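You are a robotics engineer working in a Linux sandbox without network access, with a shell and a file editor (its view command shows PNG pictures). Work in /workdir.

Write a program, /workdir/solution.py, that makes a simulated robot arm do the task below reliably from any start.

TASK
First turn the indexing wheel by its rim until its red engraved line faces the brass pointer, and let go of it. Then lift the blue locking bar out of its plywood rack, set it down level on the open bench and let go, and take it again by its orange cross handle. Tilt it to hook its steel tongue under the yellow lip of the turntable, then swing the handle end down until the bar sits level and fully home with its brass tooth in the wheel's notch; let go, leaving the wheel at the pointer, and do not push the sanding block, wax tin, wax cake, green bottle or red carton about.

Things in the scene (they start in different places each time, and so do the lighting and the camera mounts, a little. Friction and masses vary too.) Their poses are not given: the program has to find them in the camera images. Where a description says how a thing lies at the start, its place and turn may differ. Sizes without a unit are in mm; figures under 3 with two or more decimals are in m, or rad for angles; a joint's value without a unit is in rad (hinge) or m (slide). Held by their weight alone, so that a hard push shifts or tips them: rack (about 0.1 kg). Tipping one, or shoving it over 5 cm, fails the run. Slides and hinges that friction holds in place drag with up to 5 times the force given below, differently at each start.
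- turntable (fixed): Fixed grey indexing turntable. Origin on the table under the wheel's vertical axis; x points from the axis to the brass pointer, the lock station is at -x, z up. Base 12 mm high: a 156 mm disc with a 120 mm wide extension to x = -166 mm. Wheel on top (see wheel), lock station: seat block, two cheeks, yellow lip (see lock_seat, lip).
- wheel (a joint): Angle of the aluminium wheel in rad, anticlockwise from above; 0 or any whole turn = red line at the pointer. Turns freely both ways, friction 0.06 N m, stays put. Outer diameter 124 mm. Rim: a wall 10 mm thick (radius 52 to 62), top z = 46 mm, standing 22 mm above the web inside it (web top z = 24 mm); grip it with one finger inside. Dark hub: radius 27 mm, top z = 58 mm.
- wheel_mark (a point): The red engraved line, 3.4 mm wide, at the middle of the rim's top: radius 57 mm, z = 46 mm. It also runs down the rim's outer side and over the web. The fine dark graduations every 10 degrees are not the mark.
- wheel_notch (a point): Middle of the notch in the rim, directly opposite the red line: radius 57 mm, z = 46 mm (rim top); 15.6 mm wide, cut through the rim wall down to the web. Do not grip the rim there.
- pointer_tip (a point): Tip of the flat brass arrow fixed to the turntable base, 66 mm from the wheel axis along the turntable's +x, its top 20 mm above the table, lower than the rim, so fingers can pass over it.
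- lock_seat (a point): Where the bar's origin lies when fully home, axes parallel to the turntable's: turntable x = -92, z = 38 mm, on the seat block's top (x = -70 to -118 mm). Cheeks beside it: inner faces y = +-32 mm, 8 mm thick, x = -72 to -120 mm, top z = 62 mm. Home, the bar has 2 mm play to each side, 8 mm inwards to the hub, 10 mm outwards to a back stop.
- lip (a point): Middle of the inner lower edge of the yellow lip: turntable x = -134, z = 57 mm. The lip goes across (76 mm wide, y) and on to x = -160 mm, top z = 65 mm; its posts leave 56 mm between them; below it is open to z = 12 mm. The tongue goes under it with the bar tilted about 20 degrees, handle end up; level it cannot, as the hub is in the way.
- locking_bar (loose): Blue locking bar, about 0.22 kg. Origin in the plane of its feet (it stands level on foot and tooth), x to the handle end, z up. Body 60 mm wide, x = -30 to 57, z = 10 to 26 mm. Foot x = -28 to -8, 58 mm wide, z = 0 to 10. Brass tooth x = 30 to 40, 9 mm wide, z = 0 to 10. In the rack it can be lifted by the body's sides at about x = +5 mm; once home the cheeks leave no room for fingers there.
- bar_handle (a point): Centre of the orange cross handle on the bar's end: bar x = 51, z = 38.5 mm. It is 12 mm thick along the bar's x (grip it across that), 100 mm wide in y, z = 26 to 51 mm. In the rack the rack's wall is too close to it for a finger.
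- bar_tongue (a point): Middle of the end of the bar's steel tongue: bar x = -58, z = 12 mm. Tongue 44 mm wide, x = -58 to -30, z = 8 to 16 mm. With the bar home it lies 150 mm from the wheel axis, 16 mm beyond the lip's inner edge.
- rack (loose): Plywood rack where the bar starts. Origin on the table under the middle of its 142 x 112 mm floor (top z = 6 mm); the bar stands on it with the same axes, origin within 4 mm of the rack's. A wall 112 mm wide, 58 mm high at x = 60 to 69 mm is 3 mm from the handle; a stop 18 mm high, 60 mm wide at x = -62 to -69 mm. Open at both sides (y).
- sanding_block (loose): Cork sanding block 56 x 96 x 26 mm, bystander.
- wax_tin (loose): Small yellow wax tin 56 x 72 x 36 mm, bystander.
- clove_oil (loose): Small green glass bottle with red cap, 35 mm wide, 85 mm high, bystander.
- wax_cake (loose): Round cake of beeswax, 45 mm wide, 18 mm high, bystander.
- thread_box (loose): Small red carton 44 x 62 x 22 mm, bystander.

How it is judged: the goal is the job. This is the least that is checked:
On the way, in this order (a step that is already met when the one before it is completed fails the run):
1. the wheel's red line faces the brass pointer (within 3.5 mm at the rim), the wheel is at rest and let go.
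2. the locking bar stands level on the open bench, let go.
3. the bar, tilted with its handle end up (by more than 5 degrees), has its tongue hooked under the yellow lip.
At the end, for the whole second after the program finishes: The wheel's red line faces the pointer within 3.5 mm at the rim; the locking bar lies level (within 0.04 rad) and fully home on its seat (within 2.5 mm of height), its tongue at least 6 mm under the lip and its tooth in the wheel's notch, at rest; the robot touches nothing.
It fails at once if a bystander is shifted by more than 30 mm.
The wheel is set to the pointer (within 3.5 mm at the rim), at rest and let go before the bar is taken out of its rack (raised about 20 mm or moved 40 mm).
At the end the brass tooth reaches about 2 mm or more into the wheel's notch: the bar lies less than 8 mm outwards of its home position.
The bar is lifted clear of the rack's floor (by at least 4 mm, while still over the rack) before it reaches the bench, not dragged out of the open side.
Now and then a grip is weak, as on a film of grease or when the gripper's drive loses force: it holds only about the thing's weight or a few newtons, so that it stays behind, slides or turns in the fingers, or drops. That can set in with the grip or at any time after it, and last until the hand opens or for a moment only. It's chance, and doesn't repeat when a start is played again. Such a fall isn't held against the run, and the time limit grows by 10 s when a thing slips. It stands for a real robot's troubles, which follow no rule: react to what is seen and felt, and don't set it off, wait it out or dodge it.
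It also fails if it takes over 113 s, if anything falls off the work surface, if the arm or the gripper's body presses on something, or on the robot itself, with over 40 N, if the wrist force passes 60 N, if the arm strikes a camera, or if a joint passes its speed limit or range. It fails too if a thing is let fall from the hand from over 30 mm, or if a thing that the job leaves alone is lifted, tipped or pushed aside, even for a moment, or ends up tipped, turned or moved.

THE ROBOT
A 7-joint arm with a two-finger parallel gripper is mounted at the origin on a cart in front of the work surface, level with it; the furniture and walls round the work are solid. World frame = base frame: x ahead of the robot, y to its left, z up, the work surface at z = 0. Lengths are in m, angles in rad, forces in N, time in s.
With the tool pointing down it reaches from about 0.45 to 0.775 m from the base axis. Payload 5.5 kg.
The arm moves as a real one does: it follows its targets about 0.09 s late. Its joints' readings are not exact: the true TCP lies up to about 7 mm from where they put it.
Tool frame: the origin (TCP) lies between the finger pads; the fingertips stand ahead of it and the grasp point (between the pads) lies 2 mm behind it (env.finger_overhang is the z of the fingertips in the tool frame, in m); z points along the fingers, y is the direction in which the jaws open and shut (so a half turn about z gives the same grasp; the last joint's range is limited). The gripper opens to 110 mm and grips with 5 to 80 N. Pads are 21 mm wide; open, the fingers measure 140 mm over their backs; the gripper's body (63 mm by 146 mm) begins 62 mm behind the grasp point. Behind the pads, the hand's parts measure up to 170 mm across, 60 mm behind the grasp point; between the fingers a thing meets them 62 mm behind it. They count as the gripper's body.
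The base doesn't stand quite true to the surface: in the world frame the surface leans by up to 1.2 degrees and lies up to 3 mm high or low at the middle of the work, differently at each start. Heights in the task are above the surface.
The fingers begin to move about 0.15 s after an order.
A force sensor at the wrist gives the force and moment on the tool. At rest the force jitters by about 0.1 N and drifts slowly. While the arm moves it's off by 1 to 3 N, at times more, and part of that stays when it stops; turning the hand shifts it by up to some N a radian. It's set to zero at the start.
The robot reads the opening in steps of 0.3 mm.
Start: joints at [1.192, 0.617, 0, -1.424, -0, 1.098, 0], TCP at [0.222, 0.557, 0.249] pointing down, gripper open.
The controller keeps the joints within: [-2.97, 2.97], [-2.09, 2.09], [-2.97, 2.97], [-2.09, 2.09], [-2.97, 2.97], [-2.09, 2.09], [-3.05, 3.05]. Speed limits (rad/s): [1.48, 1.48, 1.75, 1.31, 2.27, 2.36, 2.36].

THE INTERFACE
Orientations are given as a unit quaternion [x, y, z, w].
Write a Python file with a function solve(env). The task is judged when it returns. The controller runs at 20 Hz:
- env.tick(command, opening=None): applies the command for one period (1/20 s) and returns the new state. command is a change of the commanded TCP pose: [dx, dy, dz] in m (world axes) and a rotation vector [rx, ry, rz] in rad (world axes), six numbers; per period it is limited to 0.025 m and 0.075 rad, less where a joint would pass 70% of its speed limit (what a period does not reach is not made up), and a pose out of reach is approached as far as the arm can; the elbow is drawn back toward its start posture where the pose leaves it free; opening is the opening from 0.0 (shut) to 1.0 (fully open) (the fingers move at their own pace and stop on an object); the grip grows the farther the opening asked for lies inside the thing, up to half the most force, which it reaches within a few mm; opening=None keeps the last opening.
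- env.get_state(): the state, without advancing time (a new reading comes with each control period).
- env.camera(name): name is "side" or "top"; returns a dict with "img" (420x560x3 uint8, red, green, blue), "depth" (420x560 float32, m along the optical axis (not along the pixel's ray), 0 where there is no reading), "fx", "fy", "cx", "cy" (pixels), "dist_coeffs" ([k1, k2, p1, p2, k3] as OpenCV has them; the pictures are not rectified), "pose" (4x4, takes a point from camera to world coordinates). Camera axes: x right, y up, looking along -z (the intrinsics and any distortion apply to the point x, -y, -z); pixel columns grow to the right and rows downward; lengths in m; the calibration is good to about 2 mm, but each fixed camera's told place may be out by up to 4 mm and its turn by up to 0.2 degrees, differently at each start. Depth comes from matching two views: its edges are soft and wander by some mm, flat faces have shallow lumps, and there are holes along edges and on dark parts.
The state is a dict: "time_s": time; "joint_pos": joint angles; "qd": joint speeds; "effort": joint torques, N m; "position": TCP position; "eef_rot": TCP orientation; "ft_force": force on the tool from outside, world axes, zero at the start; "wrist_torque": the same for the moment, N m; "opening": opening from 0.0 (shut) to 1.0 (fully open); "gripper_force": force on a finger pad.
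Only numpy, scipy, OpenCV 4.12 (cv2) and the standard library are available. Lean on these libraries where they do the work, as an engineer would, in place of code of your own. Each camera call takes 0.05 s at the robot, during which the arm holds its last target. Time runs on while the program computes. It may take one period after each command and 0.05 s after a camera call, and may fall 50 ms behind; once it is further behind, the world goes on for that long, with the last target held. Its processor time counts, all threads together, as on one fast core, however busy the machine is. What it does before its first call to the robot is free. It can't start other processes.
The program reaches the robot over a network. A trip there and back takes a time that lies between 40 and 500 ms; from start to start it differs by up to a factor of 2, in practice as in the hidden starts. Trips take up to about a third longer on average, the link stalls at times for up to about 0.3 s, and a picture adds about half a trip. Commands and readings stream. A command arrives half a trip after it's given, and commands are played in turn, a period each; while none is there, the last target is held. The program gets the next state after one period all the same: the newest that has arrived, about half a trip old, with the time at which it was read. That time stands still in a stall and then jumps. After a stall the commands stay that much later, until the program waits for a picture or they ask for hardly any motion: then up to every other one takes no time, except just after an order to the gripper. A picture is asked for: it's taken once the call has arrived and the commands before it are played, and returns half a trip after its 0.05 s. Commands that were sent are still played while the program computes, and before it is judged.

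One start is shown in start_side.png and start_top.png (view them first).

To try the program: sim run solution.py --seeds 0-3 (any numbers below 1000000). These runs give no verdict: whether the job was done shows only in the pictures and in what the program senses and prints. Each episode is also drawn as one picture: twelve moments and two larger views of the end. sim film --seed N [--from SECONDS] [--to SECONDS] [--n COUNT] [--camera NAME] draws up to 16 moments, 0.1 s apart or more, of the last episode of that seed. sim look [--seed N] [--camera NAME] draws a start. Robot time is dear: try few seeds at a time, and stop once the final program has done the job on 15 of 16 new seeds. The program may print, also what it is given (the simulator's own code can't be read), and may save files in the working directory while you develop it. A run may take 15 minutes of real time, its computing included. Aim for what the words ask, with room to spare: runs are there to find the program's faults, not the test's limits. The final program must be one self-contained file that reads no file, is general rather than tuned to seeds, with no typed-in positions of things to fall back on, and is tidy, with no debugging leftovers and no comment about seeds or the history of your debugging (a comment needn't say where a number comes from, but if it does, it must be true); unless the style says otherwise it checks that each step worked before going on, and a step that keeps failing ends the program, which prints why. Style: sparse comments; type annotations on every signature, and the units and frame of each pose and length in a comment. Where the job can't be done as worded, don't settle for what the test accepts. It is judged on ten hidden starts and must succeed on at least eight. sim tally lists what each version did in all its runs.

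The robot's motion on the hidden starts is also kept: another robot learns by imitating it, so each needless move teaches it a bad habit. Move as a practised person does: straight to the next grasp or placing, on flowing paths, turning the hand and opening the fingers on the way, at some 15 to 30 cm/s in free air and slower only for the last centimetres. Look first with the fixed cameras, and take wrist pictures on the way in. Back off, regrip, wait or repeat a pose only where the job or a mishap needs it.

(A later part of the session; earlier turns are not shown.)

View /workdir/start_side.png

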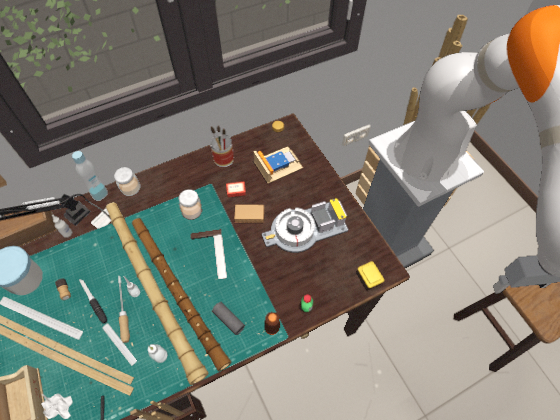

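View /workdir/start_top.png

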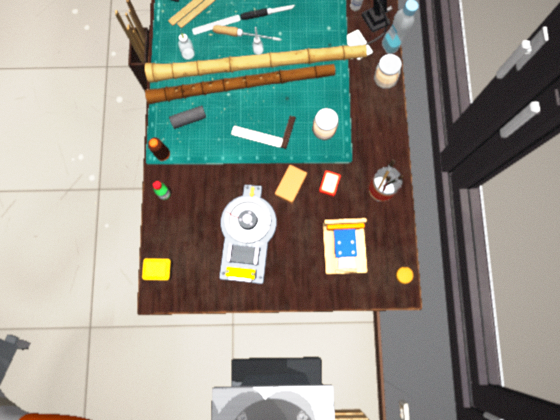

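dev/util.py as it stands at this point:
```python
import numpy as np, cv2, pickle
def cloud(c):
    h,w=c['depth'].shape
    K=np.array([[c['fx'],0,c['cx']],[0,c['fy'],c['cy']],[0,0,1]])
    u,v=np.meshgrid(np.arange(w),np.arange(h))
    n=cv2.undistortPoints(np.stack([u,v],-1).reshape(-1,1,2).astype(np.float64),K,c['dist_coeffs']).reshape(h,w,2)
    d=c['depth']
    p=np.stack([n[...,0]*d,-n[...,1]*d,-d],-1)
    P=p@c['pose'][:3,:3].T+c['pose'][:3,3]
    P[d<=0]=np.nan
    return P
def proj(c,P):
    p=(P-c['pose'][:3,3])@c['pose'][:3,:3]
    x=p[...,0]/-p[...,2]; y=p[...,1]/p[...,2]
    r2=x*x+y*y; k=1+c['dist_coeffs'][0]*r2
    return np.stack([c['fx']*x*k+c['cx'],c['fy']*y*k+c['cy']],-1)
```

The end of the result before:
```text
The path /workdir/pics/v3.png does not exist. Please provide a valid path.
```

```bash
cd /workdir; python3 - <<'EOF'
import sys; sys.path.insert(0,'dev')
from util import *
ims=[pickle.load(open(f'data/cap{k}.pkl','rb'))['top'][0]['img'][100:330,120:440,::-1] for k in range(6)]
cv2.imwrite('pics/v.png',cv2.resize(np.vstack([np.hstack(ims[:3]),np.hstack(ims[3:])]),None,fx=2,fy=2,interpolation=cv2.INTER_CUBIC))
for k in range(6):
  d=pickle.load(open(f'data/cap{k}.pkl','rb'))
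  for n in('top','side'):
    c=d[n][0];P=cloud(c); im=c['img'].astype(int)
    m=(P[...,0]>.38)&(P[...,0]<.7)&(abs(P[...,1])<.33)&(abs(P[...,2])<.03)&(im.max(2)<130)
    p=P[m]
    for it in range(5):
        A=np.c_[p[:,0]-.55,p[:,1],np.ones(len(p))]; w=np.linalg.lstsq(A,p[:,2],rcond=None)[0]; r=p[:,2]-A@w; p=p[abs(r)<2.5*r.std()]
    print(k,n,np.degrees(w[:2]).round(2),(w[2]*1e3).round(1),(r.std()*1e3).round(1))
EOF
```

View /workdir/pics/v.png

```text
0 top [1.15 0.26] 5.2 3.6
0 side [ 0.94 -0.08] 0.0 3.3
1 top [-1.19  0.1 ] 2.6 3.5
1 side [-1.09 -0.08] 0.6 3.6
2 top [0.47 0.94] -3.9 3.6
2 side [0.37 0.86] -17.2 3.5
3 top [0.17 0.73] 3.4 3.3
3 side [-0.2  0.9] 3.5 3.6
4 top [-0.72 -0.25] 1.3 3.5
4 side [-0.53  0.05] -0.7 3.2
5 top [-0.04  0.95] -9.9 3.5
5 side [-0.09  1.15] -2.1 3.3
```

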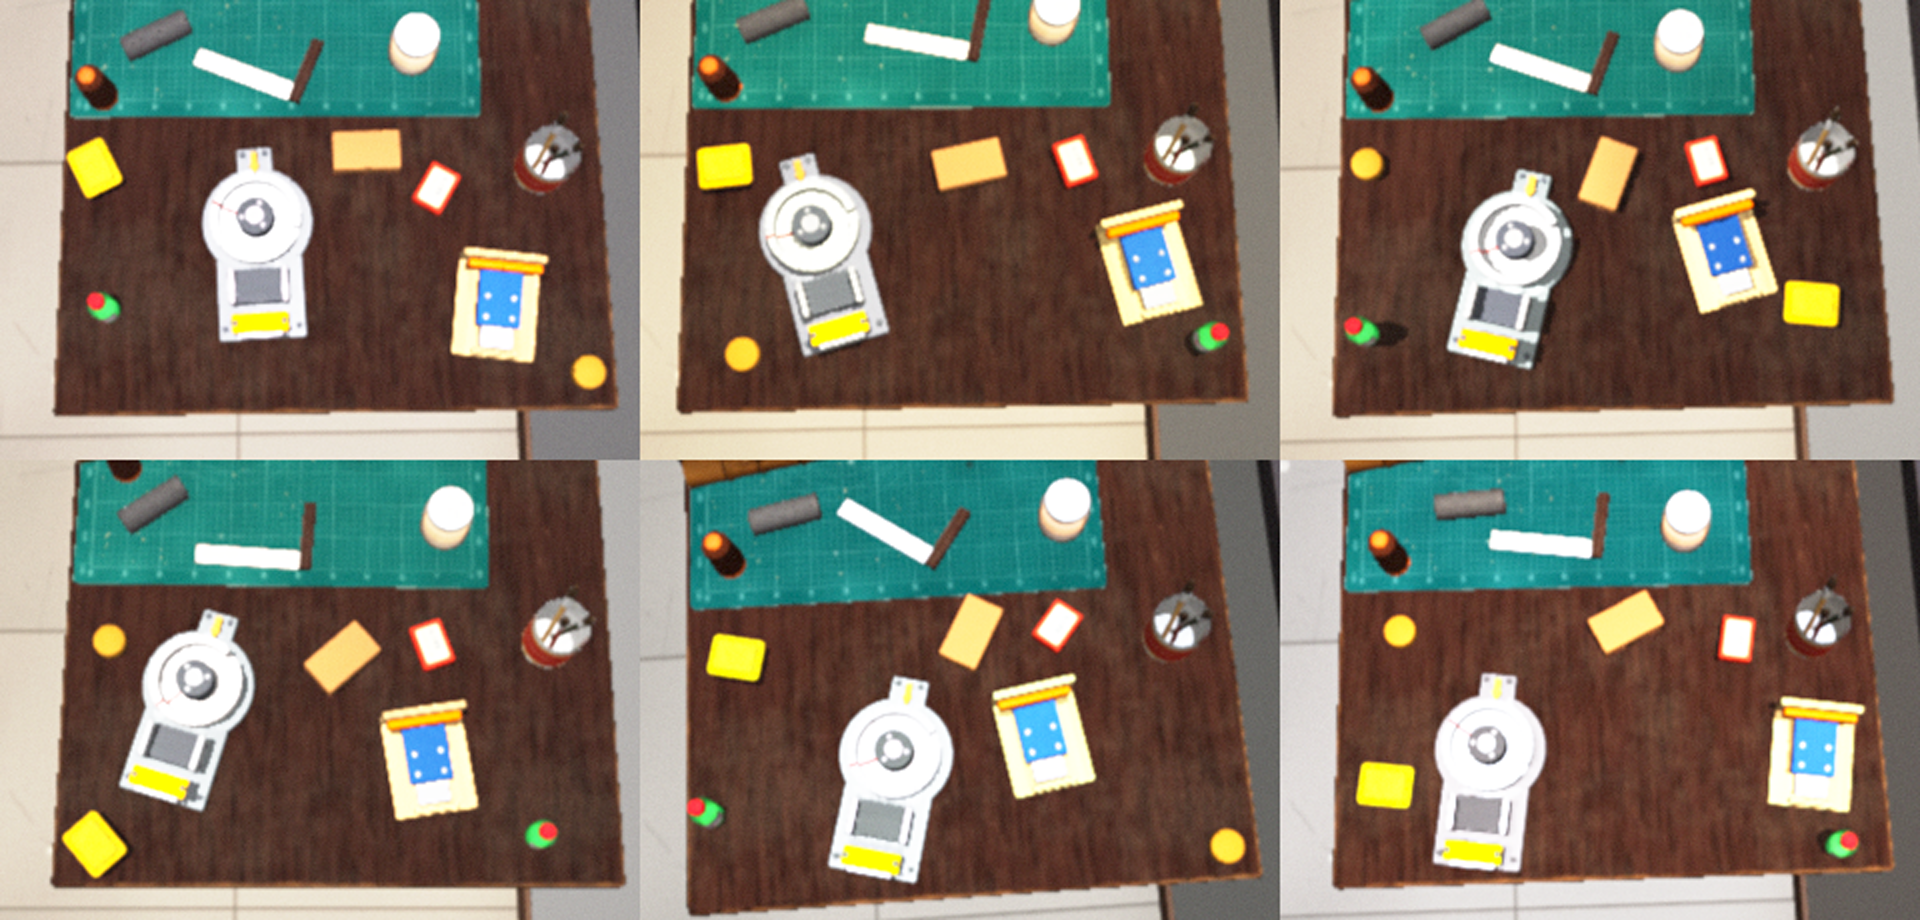

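```bash
cd /workdir; cat > dev/exp1.py <<'EOF'
import numpy as np, pickle
from scipy.spatial.transform import Rotation as Rot
def down(yaw): return Rot.from_euler('z',yaw)*Rot.from_euler('x',np.pi)
def solve(env):
    s=env.get_state(); log=[]; pics=[]
    st={'p':s['position'].copy(),'R':Rot.from_quat(s['eef_rot']),'s':s}
    def tick(p,R,o=None):
        s=env.tick(np.r_[p-st['p'],(R*st['R'].inv()).as_rotvec()],o); st.update(p=np.array(p),R=R,s=s); log.append((np.array(p),R.as_quat(),o,s))
    def move(p,R,T,o=None):
        p0,R0=st['p'],st['R']; rv=(R*R0.inv()).as_rotvec(); n=int(T*20)
        for i in range(1,n+1):
            u=i/n; u=u*u*(3-2*u); tick(p0+(np.array(p)-p0)*u,Rot.from_rotvec(rv*u)*R0,o)
    def wait(T,o=None):
        for i in range(int(T*20)): tick(st['p'],st['R'],o)
    def pic():
        wait(.4); a=env.camera('side'); b=env.camera('top'); wait(.1); pics.append((a,b,st['s'],st['p'],st['R'].as_quat()))
        print('err',(st['s']['position']-st['p'])*1e3,(Rot.from_quat(st['s']['eef_rot'])*st['R'].inv()).as_rotvec()*1e3,st['s']['joint_pos'].round(2),st['s']['ft_force'].round(2))
    print(st['R'].as_euler('xyz'))
    pic()
    y0=st['R'].as_euler('xyz')[2]
    for k,(yaw,o) in enumerate([(0,.3),(-.5,.3),(-1,.3),(-1.5,.3),(-2,.3),(-2.5,.3),(-2.5,1.)]):
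        move([.585,.24,.11],down(y0+yaw),3 if k==0 else 1,o); pic()
    move([.52,-.05,.13],down(y0-1.2),2.5,0.); pic()
    move([.52,-.05,.025],down(y0-1.2),1.5,0.); pic()
    f0=st['s']['ft_force'].copy()
    for i in range(200):
        tick(st['p']-[0,0,.0002],st['R'])
        if st['s']['ft_force'][2]-f0[2]>14: break
    wait(1.5); pic()
    for i in range(10): tick(st['p']+[0.0002,0,0],st['R'])
    wait(.6)
    for i in range(10): tick(st['p']+[0,0.0002,0],st['R'])
    wait(.6)
    move([.52,-.05,.06],st['R'],1); wait(1.5,1.); pic(); wait(1.5,0.)
    pickle.dump((log,pics),open('/workdir/data/exp1.pkl','wb'))
EOF
sim run dev/exp1.py --seeds 1
cat > dev/v3.py <<'EOF'
import sys; sys.path.insert(0,'dev')
from util import *
log,pics=pickle.load(open('data/exp1.pkl','rb'))
t=[]
for a,b,s,p,q in pics:
    m=proj(a,p+[0,0,.03]).astype(int); im=cv2.copyMakeBorder(a['img'],60,60,60,60,0)
    t.append(cv2.resize(im[m[1]+15:m[1]+105,m[0]+15:m[0]+105,::-1],None,fx=5,fy=5,interpolation=cv2.INTER_CUBIC))
cv2.imwrite('pics/v.png',np.vstack([np.hstack(t[i:i+4]) for i in (0,4,8)]))
cv2.imwrite('pics/v2.png',np.vstack([np.hstack([pics[i][j]['img'][...,::-1] for i in (1,4,8)]) for j in (0,1)]))
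EOF
python3 dev/v3.py
```

View /workdir/pics/v.png

View /workdir/pics/v2.png

```text
seed 1: stopped at 28.17 s: the force at the wrist passed 60 N (28.17 s)
  peaks (forces smoothed over 0.04 s; joint_speed as a share of its limit): {'wrist_N': 60.74, 'joint_speed': 0.4}
  printed:
    [ 3.14158832e+00  1.57327599e-03 -1.94958486e+00]
    err [-0.00710161  0.00404799  0.00886399] [-0.00222559 -0.00717964  0.01601079] [ 1.19  0.62  0.   -1.42 -0.    1.1   0.  ] [-0.13  0.03 -0.14]
    err [ 0.00850014 -0.0014229   0.00919517] [ 0.00578267 -0.0224048  -0.01042268] [ 0.4   0.87 -0.02 -1.38  0.02  0.9  -0.81] [-0.03  0.16  0.09]
    err [ 0.010944   -0.003815    0.00165934] [ 0.00119317 -0.02247907 -0.01387666] [ 0.45  0.87 -0.09 -1.38  0.09  0.9  -0.36] [-0.31  0.37  0.13]
    err [ 0.00799408 -0.00269033  0.01247515] [ 0.00934993 -0.02521604 -0.02287988] [ 0.47  0.87 -0.14 -1.38  0.13  0.9   0.11] [-0.91  0.17 -0.04]
    err [0.00203431 0.00077361 0.00771908] [-0.0082817  -0.00312251 -0.01374117] [ 0.49  0.87 -0.16 -1.38  0.16  0.9   0.6 ] [-0.65  0.35 -0.08]
    err [0.01013966 0.00336415 0.01150006] [-0.02640606 -0.0269664   0.01450571] [ 0.5   0.87 -0.17 -1.38  0.17  0.9   1.09] [-1.15  0.71  0.38]
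    err [0.00358845 0.01369615 0.00530519] [-0.02191447 -0.00116088  0.01037721] [ 0.5   0.87 -0.18 -1.38  0.18  0.9   1.58] [-1.1   0.98 -0.12]
    err [0.00802041 0.00014109 0.01251953] [-0.02125821 -0.00446508 -0.02871677] [ 0.45  0.87 -0.1  -1.38  0.1   0.9   1.63] [-1.31  0.95 -0.24]
    err [-0.00281431 -0.00277364 -0.0032487 ] [-1.31758548e-02  3.42862248e-03  5.86977370e-05] [-0.21  0.65  0.15 -1.76 -0.13  0.75  0.02] [-0.51  0.05 -0.07]
    err [0.0166632  0.0110588  0.01146876] [-0.00724587 -0.04416557  0.01266573] [-0.14  0.85  0.06 -1.75 -0.08  0.55 -0.02] [-1.05  0.38  0.33]
seed 1 drawn, picture: /workdir/pics/film_7_1.png
1 run
Traceback (most recent call last):
  File "/workdir/dev/v3.py", line 3, in <module>
    log,pics=pickle.load(open('data/exp1.pkl','rb'))
                         ~~~~^^^^^^^^^^^^^^^^^^^^^^
FileNotFoundError: [Errno 2] No such file or directory: 'data/exp1.pkl'
```

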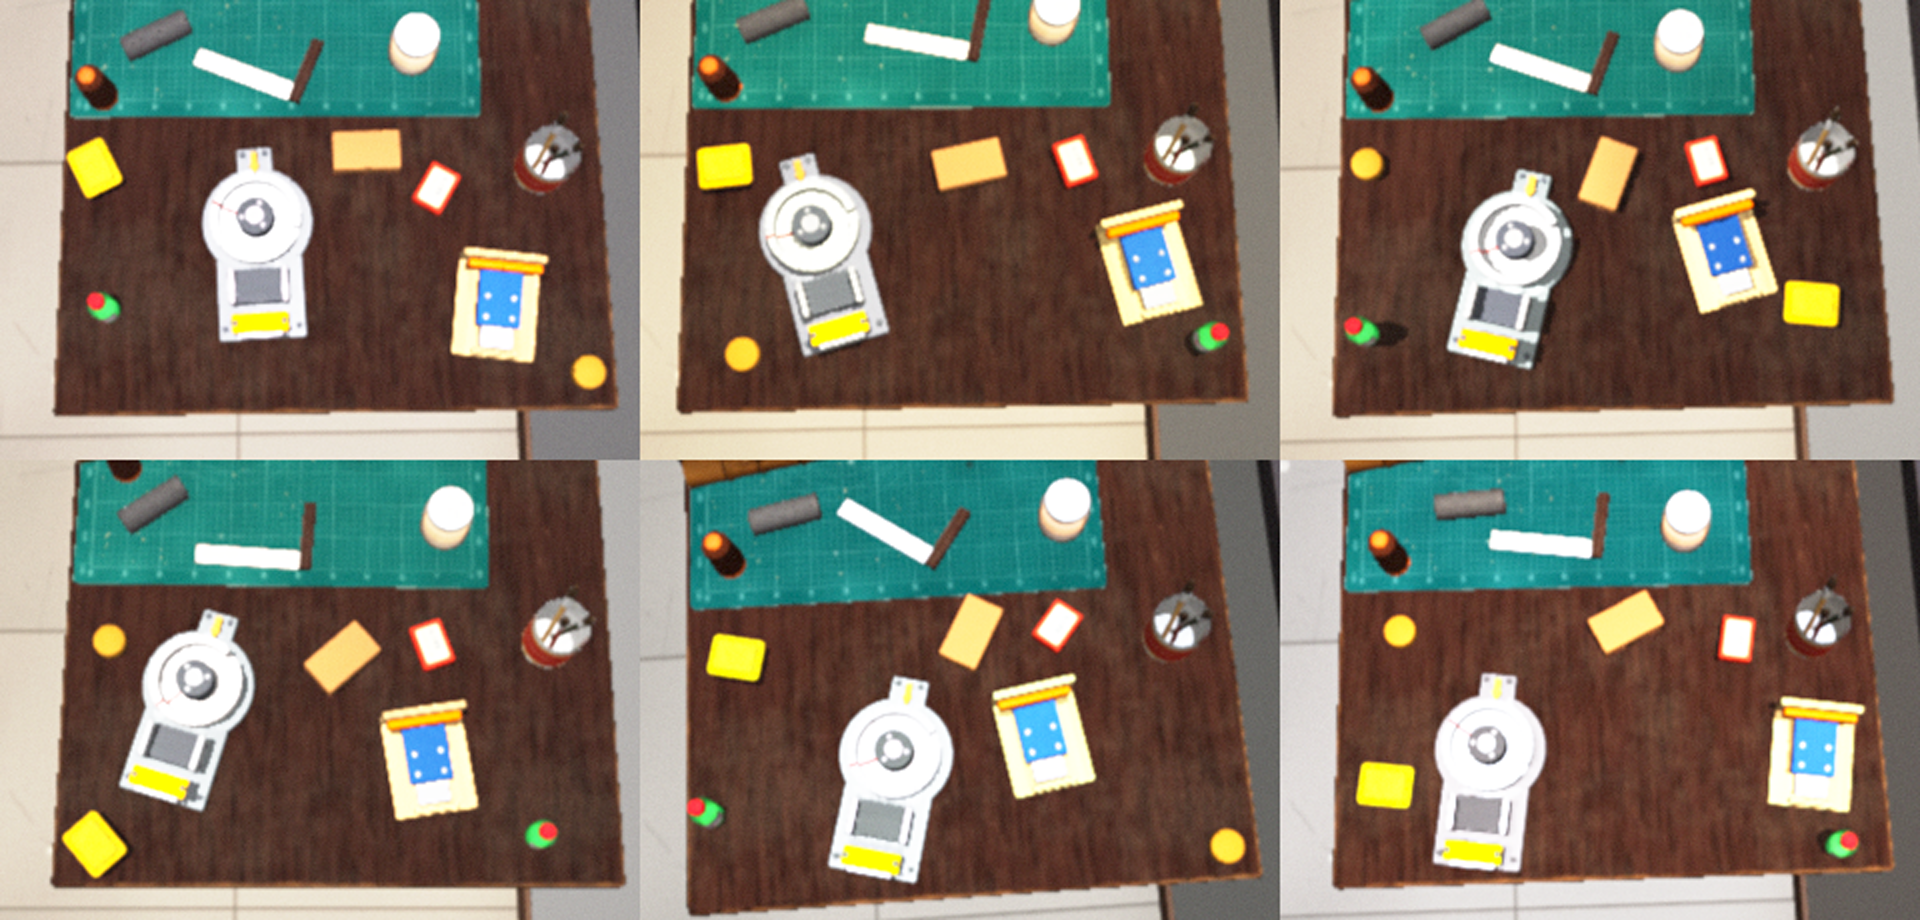

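```text
The path /workdir/pics/v2.png does not exist. Please provide a valid path.
```

```bash
cd /workdir; python3 - <<'EOF'
s=open('dev/exp1.py').read()
s=s.replace("log.append((np.array(p),R.as_quat(),o,s))","pickle.dump(('t',np.array(p),R.as_quat(),o,s),F); F.flush()")
s=s.replace("pics.append((a,b,st['s'],st['p'],st['R'].as_quat()))","pickle.dump(('p',a,b,st['s'],st['p'],st['R'].as_quat()),F); F.flush()")
s=s.replace("log=[]; pics=[]","F=open('/workdir/data/exp1.pkl','wb')")
i=s.index("    move([.52,-.05,.025]")
s=s[:i]+'''    wait(1.5,1.); pic(); wait(1.5,0.)
    move([.52,-.05,.02],down(y0-1.2),1.5,0.); wait(.5)
    f0=st['s']['ft_force'].copy()
    for i in range(300):
        tick(st['p']-[0,0,.0001],st['R'])
        if st['s']['ft_force'][2]-f0[2]>2: break
    wait(2.)
    for i in range(5): tick(st['p']+[0.0001,0,0],st['R'])
    wait(1.)
    for i in range(5): tick(st['p']+[0,0.0001,0],st['R'])
    wait(1.)
    for i in range(20): tick(st['p']+[0,0,0.0001],st['R'])
    wait(.5)
'''
open('dev/exp1.py','w').write(s)
s=open('dev/v3.py').read()
s=s.replace("log,pics=pickle.load(open('data/exp1.pkl','rb'))","L=loadall('data/exp1.pkl'); pics=[l[1:] for l in L if l[0]=='p']; pics=pics+pics[:2]")
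open('dev/v3.py','w').write(s)
open('dev/util.py','a').write('''
def loadall(p):
    f=open(p,'rb'); L=[]
    try:
        while 1: L.append(pickle.load(f))
    except (EOFError,pickle.UnpicklingError): pass
    return L
''')
EOF
sim run dev/exp1.py --seeds 1 | grep -v err; python3 dev/v3.py
python3 - <<'EOF'
import sys; sys.path.insert(0,'/workdir/dev')
from util import *
np.set_printoptions(suppress=True,precision=2,linewidth=200)
L=[l[1:] for l in loadall('/workdir/data/exp1.pkl') if l[0]=='t']
for p,q,o,s in L[-135:]: print(round(s['time_s'],3),p*1e3,s['position']*1e3,s['ft_force'],s['wrist_torque'])
print([ (o,round(s['time_s'],2),round(s['opening']*110,1),round(s['gripper_force'],1)) for p,q,o,s in L if 19<s['time_s']<26])
EOF
```

View /workdir/pics/v.png

View /workdir/pics/v2.png

```text
seed 1: ran (39.88 s)
  peaks (forces smoothed over 0.04 s; joint_speed as a share of its limit): {'wrist_N': 32.68, 'joint_speed': 0.4}
  printed:
    [ 3.14158832e+00  1.57327599e-03 -1.94958486e+00]
seed 1 drawn, picture: /workdir/pics/film_8_1.png
1 run
31.708 [520.  -50.   11.3] [520.   -50.    11.82] [-0.85  0.12 -0.06] [ 0.03  0.02 -0.01]
31.742 [520.  -50.   11.2] [520.01 -49.99  11.75] [-0.88 -0.18  0.3 ] [0.02 0.01 0.  ]
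31.792 [520.  -50.   11.1] [520.   -49.99  11.65] [-0.9  -0.07  0.34] [ 0.02  0.   -0.  ]
31.858 [520. -50.  11.] [520.03 -49.99  11.53] [-1.19 -0.09  0.11] [0.02 0.02 0.  ]
31.908 [520.  -50.   10.9] [520.01 -50.    11.41] [-0.79  0.31  0.13] [0.02 0.02 0.  ]
31.958 [520.  -50.   10.8] [520.02 -49.99  11.32] [-0.93  0.24  0.12] [0.02 0.02 0.01]
32.008 [520.  -50.   10.7] [520.   -50.    11.21] [-1.06 -0.02  0.15] [0.02 0.02 0.  ]
32.058 [520.  -50.   10.6] [520.   -50.    11.12] [-0.83 -0.04  0.06] [0.01 0.03 0.  ]
32.1 [520.  -50.   10.5] [520.   -50.01  11.03] [-1.    0.07 -0.16] [0.02 0.02 0.01]
32.158 [520.  -50.   10.4] [519.99 -49.99  10.91] [-1.04 -0.08 -0.02] [0.02 0.03 0.  ]
32.208 [520.  -50.   10.3] [520.01 -50.    10.81] [-0.99  0.03  0.18] [0.01 0.01 0.  ]
32.258 [520.  -50.   10.2] [520.01 -49.99  10.72] [-1.12  0.09  0.04] [0.02 0.01 0.  ]
32.3 [520.  -50.   10.1] [520.01 -49.99  10.63] [-1.   -0.02  0.2 ] [0.01 0.01 0.  ]
32.35 [520. -50.  10.] [520.   -49.99  10.52] [-1.04  0.12  0.54] [0.01 0.02 0.  ]
32.408 [520.  -50.    9.9] [520.01 -50.01  10.46] [-2.25  0.4   6.15] [ 0.04  0.32 -0.01]
32.458 [520.  -50.    9.9] [520.01 -50.    10.42] [-3.42  0.47 10.24] [ 0.06  0.55 -0.  ]
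32.508 [520.  -50.    9.9] [520.02 -49.99  10.39] [-4.25  0.4  14.67] [0.09 0.8  0.01]
32.558 [520.  -50.    9.9] [520.02 -49.98  10.35] [-5.38  0.49 18.65] [ 0.1   1.06 -0.  ]
32.592 [520.  -50.    9.9] [520.03 -50.    10.34] [-6.32  0.56 21.4 ] [ 0.12  1.2  -0.  ]
32.658 [520.  -50.    9.9] [520.03 -49.99  10.32] [-7.    0.55 24.79] [ 0.13  1.4  -0.01]
32.708 [520.  -50.    9.9] [520.04 -49.99  10.32] [-7.29  0.76 24.79] [ 0.14  1.42 -0.  ]
32.75 [520.  -50.    9.9] [520.04 -50.    10.32] [-7.31  0.51 24.74] [0.13 1.43 0.01]
32.808 [520.  -50.    9.9] [520.02 -50.    10.31] [-7.08  0.77 24.78] [0.13 1.44 0.  ]
32.858 [520.  -50.    9.9] [520.03 -49.99  10.32] [-7.28  0.42 24.86] [0.13 1.44 0.  ]
32.908 [520.  -50.    9.9] [520.04 -50.    10.32] [-7.19  0.69 24.82] [0.13 1.44 0.  ]
32.958 [520.  -50.    9.9] [520.03 -50.    10.33] [-7.25  0.73 24.69] [0.13 1.43 0.  ]
33.008 [520.  -50.    9.9] [520.03 -49.99  10.32] [-7.2   0.77 24.74] [0.13 1.43 0.  ]
33.05 [520.  -50.    9.9] [520.03 -50.    10.33] [-7.05  0.55 24.9 ] [ 0.13  1.44 -0.  ]
33.108 [520.  -50.    9.9] [520.04 -50.    10.32] [-7.12  0.61 24.94] [0.14 1.44 0.  ]
33.142 [520.  -50.    9.9] [520.04 -50.01  10.32] [-7.37  0.62 24.72] [0.13 1.44 0.  ]
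33.192 [520.  -50.    9.9] [520.05 -49.99  10.33] [-7.15  0.7  24.73] [0.14 1.44 0.01]
33.258 [520.  -50.    9.9] [520.04 -50.01  10.32] [-7.2   0.58 24.66] [0.13 1.44 0.  ]
33.292 [520.  -50.    9.9] [520.04 -50.01  10.32] [-7.23  0.62 24.9 ] [0.13 1.43 0.  ]
33.358 [520.  -50.    9.9] [520.02 -49.99  10.31] [-7.32  0.77 24.98] [0.13 1.44 0.  ]
33.383 [520.  -50.    9.9] [520.04 -50.    10.32] [-7.3   0.69 24.89] [0.14 1.44 0.  ]
33.458 [520.  -50.    9.9] [520.04 -50.    10.32] [-7.29  0.59 24.74] [0.12 1.43 0.  ]
33.508 [520.  -50.    9.9] [520.03 -50.    10.32] [-7.14  0.67 24.78] [0.13 1.43 0.  ]
33.542 [520.  -50.    9.9] [520.03 -50.    10.32] [-7.25  0.93 24.95] [ 0.14  1.43 -0.  ]
33.6 [520.  -50.    9.9] [520.05 -50.    10.33] [-7.29  0.61 24.77] [0.14 1.43 0.01]
33.65 [520.  -50.    9.9] [520.03 -50.    10.33] [-7.32  0.75 24.85] [0.14 1.43 0.01]
33.692 [520.  -50.    9.9] [520.04 -50.    10.33] [-7.22  0.67 24.69] [ 0.14  1.44 -0.  ]
33.75 [520.  -50.    9.9] [520.04 -50.01  10.33] [-7.33  0.72 24.6 ] [ 0.14  1.44 -0.01]
33.808 [520.  -50.    9.9] [520.05 -50.    10.33] [-7.05  0.53 24.7 ] [ 0.14  1.43 -0.  ]
33.85 [520.  -50.    9.9] [520.03 -50.    10.33] [-6.91  0.51 24.68] [0.13 1.43 0.  ]
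33.908 [520.  -50.    9.9] [520.03 -50.    10.32] [-7.23  0.6  24.89] [0.13 1.43 0.  ]
33.958 [520.  -50.    9.9] [520.03 -50.01  10.32] [-7.15  0.63 24.82] [ 0.13  1.44 -0.  ]
34.008 [520.  -50.    9.9] [520.05 -50.01  10.33] [-7.21  0.55 24.65] [ 0.12  1.43 -0.  ]
34.05 [520.  -50.    9.9] [520.04 -50.    10.32] [-7.21  0.46 24.68] [ 0.12  1.43 -0.  ]
34.1 [520.  -50.    9.9] [520.03 -49.99  10.31] [-7.35  0.75 24.67] [ 0.13  1.43 -0.  ]
34.15 [520.  -50.    9.9] [520.04 -50.02  10.32] [-7.22  0.62 24.65] [ 0.11  1.44 -0.01]
34.208 [520.  -50.    9.9] [520.05 -50.    10.33] [-7.26  0.54 24.83] [ 0.11  1.44 -0.01]
34.258 [520.  -50.    9.9] [520.04 -50.    10.32] [-7.19  0.46 24.71] [0.12 1.43 0.  ]
34.3 [520.  -50.    9.9] [520.03 -50.02  10.32] [-7.41  0.47 24.78] [ 0.11  1.43 -0.  ]
34.358 [520.  -50.    9.9] [520.03 -50.02  10.32] [-7.37  0.49 24.82] [ 0.1   1.44 -0.01]
34.408 [520.  -50.    9.9] [520.05 -49.99  10.32] [-7.45  0.56 24.83] [ 0.09  1.44 -0.01]
34.45 [520.1 -50.    9.9] [520.04 -50.03  10.33] [-7.27  0.53 24.8 ] [0.1  1.44 0.  ]
34.508 [520.2 -50.    9.9] [520.04 -50.02  10.33] [-7.21  0.47 24.81] [ 0.1   1.44 -0.  ]
34.55 [520.3 -50.    9.9] [520.04 -50.02  10.33] [-7.33  0.46 24.79] [ 0.08  1.44 -0.01]
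34.592 [520.4 -50.    9.9] [520.04 -50.01  10.32] [-7.13  0.37 24.81] [ 0.08  1.45 -0.01]
34.642 [520.5 -50.    9.9] [520.04 -50.01  10.33] [-7.56  0.4  25.1 ] [0.08 1.53 0.01]
34.708 [520.5 -50.    9.9] [520.03 -50.01  10.31] [-9.52  0.1  26.87] [0.08 1.86 0.01]
34.75 [520.5 -50.    9.9] [520.05 -50.03  10.31] [-10.15   0.37  27.81] [0.08 2.02 0.  ]
34.808 [520.5 -50.    9.9] [520.06 -50.01  10.3 ] [-11.1    0.52  28.91] [ 0.07  2.28 -0.  ]
34.858 [520.5 -50.    9.9] [520.09 -50.02  10.3 ] [-12.18   0.27  29.95] [ 0.08  2.51 -0.  ]
34.9 [520.5 -50.    9.9] [520.1  -50.01  10.3 ] [-12.6    0.32  30.51] [ 0.08  2.58 -0.01]
34.958 [520.5 -50.    9.9] [520.11 -50.01  10.31] [-12.82   0.17  30.74] [0.07 2.62 0.  ]
35.008 [520.5 -50.    9.9] [520.11 -50.02  10.31] [-12.85   0.16  30.83] [ 0.08  2.61 -0.  ]
35.058 [520.5 -50.    9.9] [520.1  -50.01  10.3 ] [-12.81   0.37  30.52] [0.07 2.62 0.01]
35.1 [520.5 -50.    9.9] [520.11 -50.02  10.3 ] [-12.92   0.36  30.72] [ 0.08  2.6  -0.  ]
35.142 [520.5 -50.    9.9] [520.12 -50.02  10.31] [-12.69   0.41  30.58] [0.07 2.62 0.  ]
35.2 [520.5 -50.    9.9] [520.11 -50.02  10.3 ] [-12.75   0.31  30.68] [ 0.07  2.63 -0.  ]
35.25 [520.5 -50.    9.9] [520.11 -50.    10.3 ] [-12.96   0.31  30.71] [0.08 2.61 0.01]
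35.308 [520.5 -50.    9.9] [520.11 -50.03  10.3 ] [-12.88   0.36  30.59] [0.08 2.61 0.01]
35.358 [520.5 -50.    9.9] [520.11 -50.02  10.29] [-12.73   0.32  30.63] [0.07 2.61 0.01]
35.4 [520.5 -50.    9.9] [520.11 -50.01  10.3 ] [-12.84   0.36  30.56] [ 0.08  2.61 -0.  ]
35.442 [520.5 -50.    9.9] [520.12 -50.    10.31] [-12.65   0.23  30.63] [ 0.07  2.61 -0.01]
35.508 [520.5 -50.    9.9] [520.1  -50.02  10.3 ] [-12.89   0.25  30.53] [0.07 2.6  0.  ]
35.558 [520.5 -50.    9.9] [520.12 -50.02  10.31] [-12.73   0.18  30.69] [ 0.06  2.6  -0.  ]
35.6 [520.5 -50.    9.9] [520.11 -50.02  10.3 ] [-12.64   0.33  30.71] [0.08 2.59 0.01]
35.658 [520.5 -50.    9.9] [520.11 -50.01  10.3 ] [-12.97   0.42  30.4 ] [0.06 2.6  0.  ]
35.7 [520.5 -49.9   9.9] [520.11 -50.    10.29] [-12.74   0.31  30.5 ] [ 0.08  2.59 -0.  ]
35.75 [520.5 -49.8   9.9] [520.13 -50.02  10.31] [-12.77   0.38  30.58] [0.07 2.59 0.  ]
35.8 [520.5 -49.7   9.9] [520.12 -50.01  10.31] [-12.79   0.45  30.47] [0.07 2.57 0.01]
35.858 [520.5 -49.6   9.9] [520.11 -50.02  10.3 ] [-12.84   0.18  30.52] [0.07 2.58 0.  ]
35.908 [520.5 -49.5   9.9] [520.12 -50.01  10.3 ] [-12.73  -0.46  30.4 ] [-0.09  2.57  0.01]
35.958 [520.5 -49.5   9.9] [520.13 -49.98  10.3 ] [-12.6   -1.63  30.57] [-0.3   2.57  0.01]
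36.008 [520.5 -49.5   9.9] [520.13 -49.97  10.3 ] [-12.88  -2.63  29.88] [-0.53  2.55  0.01]
36.05 [520.5 -49.5   9.9] [520.13 -49.95  10.3 ] [-12.56  -3.67  29.85] [-0.73  2.53  0.04]
36.108 [520.5 -49.5   9.9] [520.14 -49.95  10.31] [-12.49  -5.04  29.59] [-0.98  2.53  0.03]
36.15 [520.5 -49.5   9.9] [520.15 -49.92  10.31] [-12.5   -5.24  29.5 ] [-1.05  2.53  0.04]
36.208 [520.5 -49.5   9.9] [520.13 -49.94  10.3 ] [-12.25  -5.51  29.51] [-1.06  2.53  0.05]
36.25 [520.5 -49.5   9.9] [520.14 -49.93  10.3 ] [-12.48  -5.39  29.57] [-1.07  2.52  0.05]
36.308 [520.5 -49.5   9.9] [520.14 -49.92  10.3 ] [-12.47  -5.3   29.64] [-1.07  2.52  0.02]
36.358 [520.5 -49.5   9.9] [520.13 -49.93  10.3 ] [-12.56  -5.26  29.63] [-1.06  2.54  0.04]
36.408 [520.5 -49.5   9.9] [520.13 -49.92  10.31] [-12.55  -5.24  29.56] [-1.06  2.52  0.05]
36.458 [520.5 -49.5   9.9] [520.14 -49.92  10.3 ] [-12.53  -5.38  29.84] [-1.07  2.53  0.04]
36.5 [520.5 -49.5   9.9] [520.13 -49.94  10.3 ] [-12.44  -5.27  29.58] [-1.07  2.52  0.04]
36.558 [520.5 -49.5   9.9] [520.13 -49.93  10.3 ] [-12.62  -5.14  29.5 ] [-1.06  2.53  0.05]
36.6 [520.5 -49.5   9.9] [520.13 -49.93  10.3 ] [-12.49  -5.48  29.66] [-1.07  2.53  0.04]
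36.658 [520.5 -49.5   9.9] [520.12 -49.92  10.29] [-12.58  -5.54  29.68] [-1.07  2.53  0.04]
36.708 [520.5 -49.5   9.9] [520.12 -49.92  10.3 ] [-12.48  -5.43  29.66] [-1.07  2.52  0.04]
36.75 [520.5 -49.5   9.9] [520.14 -49.92  10.31] [-12.47  -5.44  29.81] [-1.08  2.52  0.03]
36.8 [520.5 -49.5   9.9] [520.13 -49.93  10.3 ] [-12.67  -5.38  29.81] [-1.08  2.53  0.05]
36.85 [520.5 -49.5   9.9] [520.14 -49.93  10.31] [-12.3   -5.26  29.8 ] [-1.06  2.52  0.04]
36.908 [520.5 -49.5   9.9] [520.13 -49.94  10.3 ] [-12.46  -5.37  29.79] [-1.07  2.53  0.04]
36.942 [520.5 -49.5  10. ] [520.14 -49.93  10.3 ] [-12.73  -5.22  29.77] [-1.07  2.53  0.04]
37.008 [520.5 -49.5  10.1] [520.14 -49.92  10.29] [-12.6   -5.4   29.66] [-1.07  2.53  0.03]
37.05 [520.5 -49.5  10.2] [520.12 -49.94  10.3 ] [-12.41  -5.38  29.76] [-1.06  2.52  0.04]
37.1 [520.5 -49.5  10.3] [520.13 -49.93  10.31] [-12.33  -5.38  29.84] [-1.08  2.52  0.04]
37.15 [520.5 -49.5  10.4] [520.12 -49.93  10.32] [-11.85  -5.38  27.43] [-1.07  2.42  0.04]
37.208 [520.5 -49.5  10.5] [520.1  -49.93  10.34] [-11.06  -5.45  22.94] [-1.1   2.24  0.05]
37.25 [520.5 -49.5  10.6] [520.08 -49.93  10.36] [-10.29  -5.38  19.64] [-1.1   2.04  0.04]
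37.308 [520.5 -49.5  10.7] [520.09 -49.91  10.4 ] [-8.93 -5.43 14.45] [-1.1   1.76  0.05]
37.358 [520.5 -49.5  10.8] [520.09 -49.91  10.42] [-8.12 -5.58 10.68] [-1.12  1.5   0.03]
37.408 [520.5 -49.5  10.9] [520.08 -49.91  10.46] [-5.92 -4.23  6.49] [-0.83  1.07  0.04]
37.458 [520.5 -49.5  11. ] [520.32 -49.73  10.53] [-0.7  -0.01  0.82] [-0.01  0.06  0.01]
37.508 [520.5 -49.5  11.1] [520.49 -49.55  10.62] [-0.63 -0.09  0.42] [ 0.02  0.01 -0.  ]
37.558 [520.5 -49.5  11.2] [520.5  -49.51  10.7 ] [-0.86  0.14  0.43] [0.02 0.02 0.02]
37.6 [520.5 -49.5  11.3] [520.5  -49.5   10.78] [-0.7   0.12  0.35] [0.02 0.02 0.  ]
37.658 [520.5 -49.5  11.4] [520.51 -49.5   10.9 ] [-1.    0.07  0.17] [0.02 0.02 0.01]
37.708 [520.5 -49.5  11.5] [520.5 -49.5  11. ] [-1.1   0.08  0.07] [0.03 0.02 0.01]
37.742 [520.5 -49.5  11.6] [520.49 -49.5   11.06] [-0.79 -0.08  0.07] [0.02 0.02 0.01]
37.808 [520.5 -49.5  11.7] [520.5 -49.5  11.2] [-0.71  0.1   0.4 ] [0.02 0.02 0.01]
37.85 [520.5 -49.5  11.8] [520.51 -49.49  11.28] [-0.92 -0.09  0.27] [0.02 0.02 0.  ]
37.908 [520.5 -49.5  11.9] [520.52 -49.5   11.41] [-0.76  0.13  0.23] [0.02 0.01 0.  ]
37.958 [520.5 -49.5  11.9] [520.51 -49.5   11.5 ] [-0.94  0.1   0.31] [0.02 0.02 0.01]
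38.0 [520.5 -49.5  11.9] [520.5  -49.49  11.57] [-0.76  0.18  0.15] [0.02 0.02 0.01]
38.058 [520.5 -49.5  11.9] [520.5  -49.48  11.69] [-0.88  0.2  -0.  ] [0.03 0.02 0.  ]
38.1 [520.5 -49.5  11.9] [520.5  -49.5   11.79] [-0.84  0.12  0.13] [ 0.02  0.02 -0.  ]
38.158 [520.5 -49.5  11.9] [520.5  -49.48  11.85] [-0.99  0.08  0.16] [0.02 0.02 0.  ]
38.208 [520.5 -49.5  11.9] [520.51 -49.51  11.9 ] [-0.7  -0.08  0.29] [0.02 0.02 0.01]
38.258 [520.5 -49.5  11.9] [520.5  -49.49  11.9 ] [-0.78  0.    0.14] [0.02 0.02 0.  ]
38.308 [520.5 -49.5  11.9] [520.5  -49.5   11.91] [-0.58 -0.22  0.28] [0.02 0.02 0.01]
38.35 [520.5 -49.5  11.9] [520.51 -49.52  11.9 ] [-0.7   0.03  0.16] [0.02 0.01 0.01]
38.408 [520.5 -49.5  11.9] [520.52 -49.5   11.92] [-0.66  0.08  0.16] [0.02 0.03 0.  ]
[(0.0, 19.06, 0.3, 0.0), (0.0, 19.12, 0.3, 0.0), (0.0, 19.17, 0.3, 0.0), (0.0, 19.22, 0.3, 0.0), (0.0, 19.27, 0.3, 0.0), (0.0, 19.32, 0.3, 0.0), (0.0, 19.37, 0.3, 0.0), (0.0, 19.42, 0.3, 0.0), (0.0, 19.47, 0.3, 0.0), (0.0, 19.52, 0.3, 0.0), (0.0, 19.56, 0.3, 0.0), (0.0, 19.61, 0.3, 0.0), (0.0, 19.66, 0.3, 0.0), (0.0, 19.71, 0.3, 0.0), (0.0, 19.76, 0.3, 0.0), (0.0, 19.82, 0.3, 0.0), (0.0, 19.86, 0.3, 0.0), (0.0, 19.92, 0.3, 0.0), (0.0, 19.97, 0.3, 0.0), (0.0, 20.02, 0.3, 0.0), (0.0, 20.06, 0.3, 0.0), (0.0, 20.12, 0.3, 0.0), (0.0, 20.17, 0.3, 0.0), (None, 20.22, 0.3, 0.0), (None, 20.27, 0.3, 0.0), (None, 20.31, 0.3, 0.0), (None, 20.37, 0.3, 0.0), (None, 20.42, 0.3, 0.0), (None, 20.46, 0.3, 0.0), (None, 20.52, 0.3, 0.0), (None, 20.57, 0.3, 0.0), (None, 21.22, 0.3, 0.0), (None, 21.26, 0.3, 0.0), (1.0, 21.32, 0.3, 0.0), (1.0, 21.37, 0.3, 0.0), (1.0, 21.42, 0.3, 0.0), (1.0, 21.46, 0.3, 0.0), (1.0, 21.51, 0.3, 0.0), (1.0, 21.57, 0.3, 0.0), (1.0, 21.62, 3.4, 0.0), (1.0, 21.67, 17.5, 0.0), (1.0, 21.71, 32.5, 0.0), (1.0, 21.76, 52.5, 0.0), (1.0, 21.82, 76.6, 0.0), (1.0, 21.87, 96.3, 0.0), (1.0, 21.92, 105.0, 0.0), (1.0, 21.97, 108.5, 0.0), (1.0, 22.01, 109.4, 0.0), (1.0, 22.04, 109.7, 0.0), (1.0, 22.11, 110.0,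 0.0), (1.0, 22.17, 110.0, 0.0), (1.0, 22.22, 110.0, 0.0), (1.0, 22.24, 110.0, 0.0), (1.0, 22.31, 110.0, 0.0), (1.0, 22.36, 110.0, 0.0), (1.0, 22.42, 110.0, 0.0), (1.0, 22.46, 110.0, 0.0), (1.0, 22.52, 110.0, 0.0), (1.0, 22.57, 110.0, 0.0), (1.0, 22.62, 110.0, 0.0), (1.0, 22.67, 110.0, 0.0), (1.0, 22.72, 110.0, 0.0), (1.0, 22.75, 110.0, 0.0), (None, 22.82, 110.0, 0.0), (None, 22.85, 110.0, 0.0), (None, 22.92, 110.0, 0.0), (None, 22.96, 110.0, 0.0), (None, 23.02, 110.0, 0.0), (None, 23.07, 110.0, 0.0), (None, 23.12, 110.0, 0.0), (None, 23.17, 110.0, 0.0), (None, 23.81, 110.0, 0.0), (None, 23.86, 110.0, 0.0), (0.0, 23.91, 110.0, 0.0), (0.0, 23.96, 110.0, 0.0), (0.0, 23.99, 110.0, 0.0), (0.0, 24.06, 110.0, 0.0), (0.0, 24.11, 110.0, 0.0), (0.0, 24.16, 110.0, 0.0), (0.0, 24.21, 103.2, 0.0), (0.0, 24.26, 87.2, 0.0), (0.0, 24.31, 68.1, 0.0), (0.0, 24.36, 47.8, 0.0), (0.0, 24.4, 30.6, 0.0), (0.0, 24.46, 10.0, 0.0), (0.0, 24.5, 4.1, 0.0), (0.0, 24.56, 1.3, 0.0), (0.0, 24.61, 0.3, 0.0), (0.0, 24.65, 0.3, 0.0), (0.0, 24.71, 0.3, 0.0), (0.0, 24.75, 0.3, 0.0), (0.0, 24.81, 0.3, 0.0), (0.0, 24.85, 0.3, 0.0), (0.0, 24.9, 0.3, 0.0), (0.0, 24.96, 0.3, 0.0), (0.0, 25.01, 0.3, 0.0), (0.0, 25.06, 0.3, 0.0), (0.0, 25.11, 0.3, 0.0), (0.0, 25.16, 0.3, 0.0), (0.0, 25.21, 0.3, 0.0), (0.0, 25.26, 0.3, 0.0), (0.0, 25.31, 0.3, 0.0), (0.0, 25.36, 0.3, 0.0), (0.0, 25.41, 0.3, 0.0), (0.0, 25.45, 0.3, 0.0), (0.0, 25.5, 0.3, 0.0), (0.0, 25.55, 0.3, 0.0), (0.0, 25.61, 0.3, 0.0), (0.0, 25.66, 0.3, 0.0), (0.0, 25.71, 0.3, 0.0), (0.0, 25.75, 0.3, 0.0), (0.0, 25.8, 0.3, 0.0), (0.0, 25.86, 0.3, 0.0), (0.0, 25.89, 0.3, 0.0), (0.0, 25.96, 0.3, 0.0)]
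```

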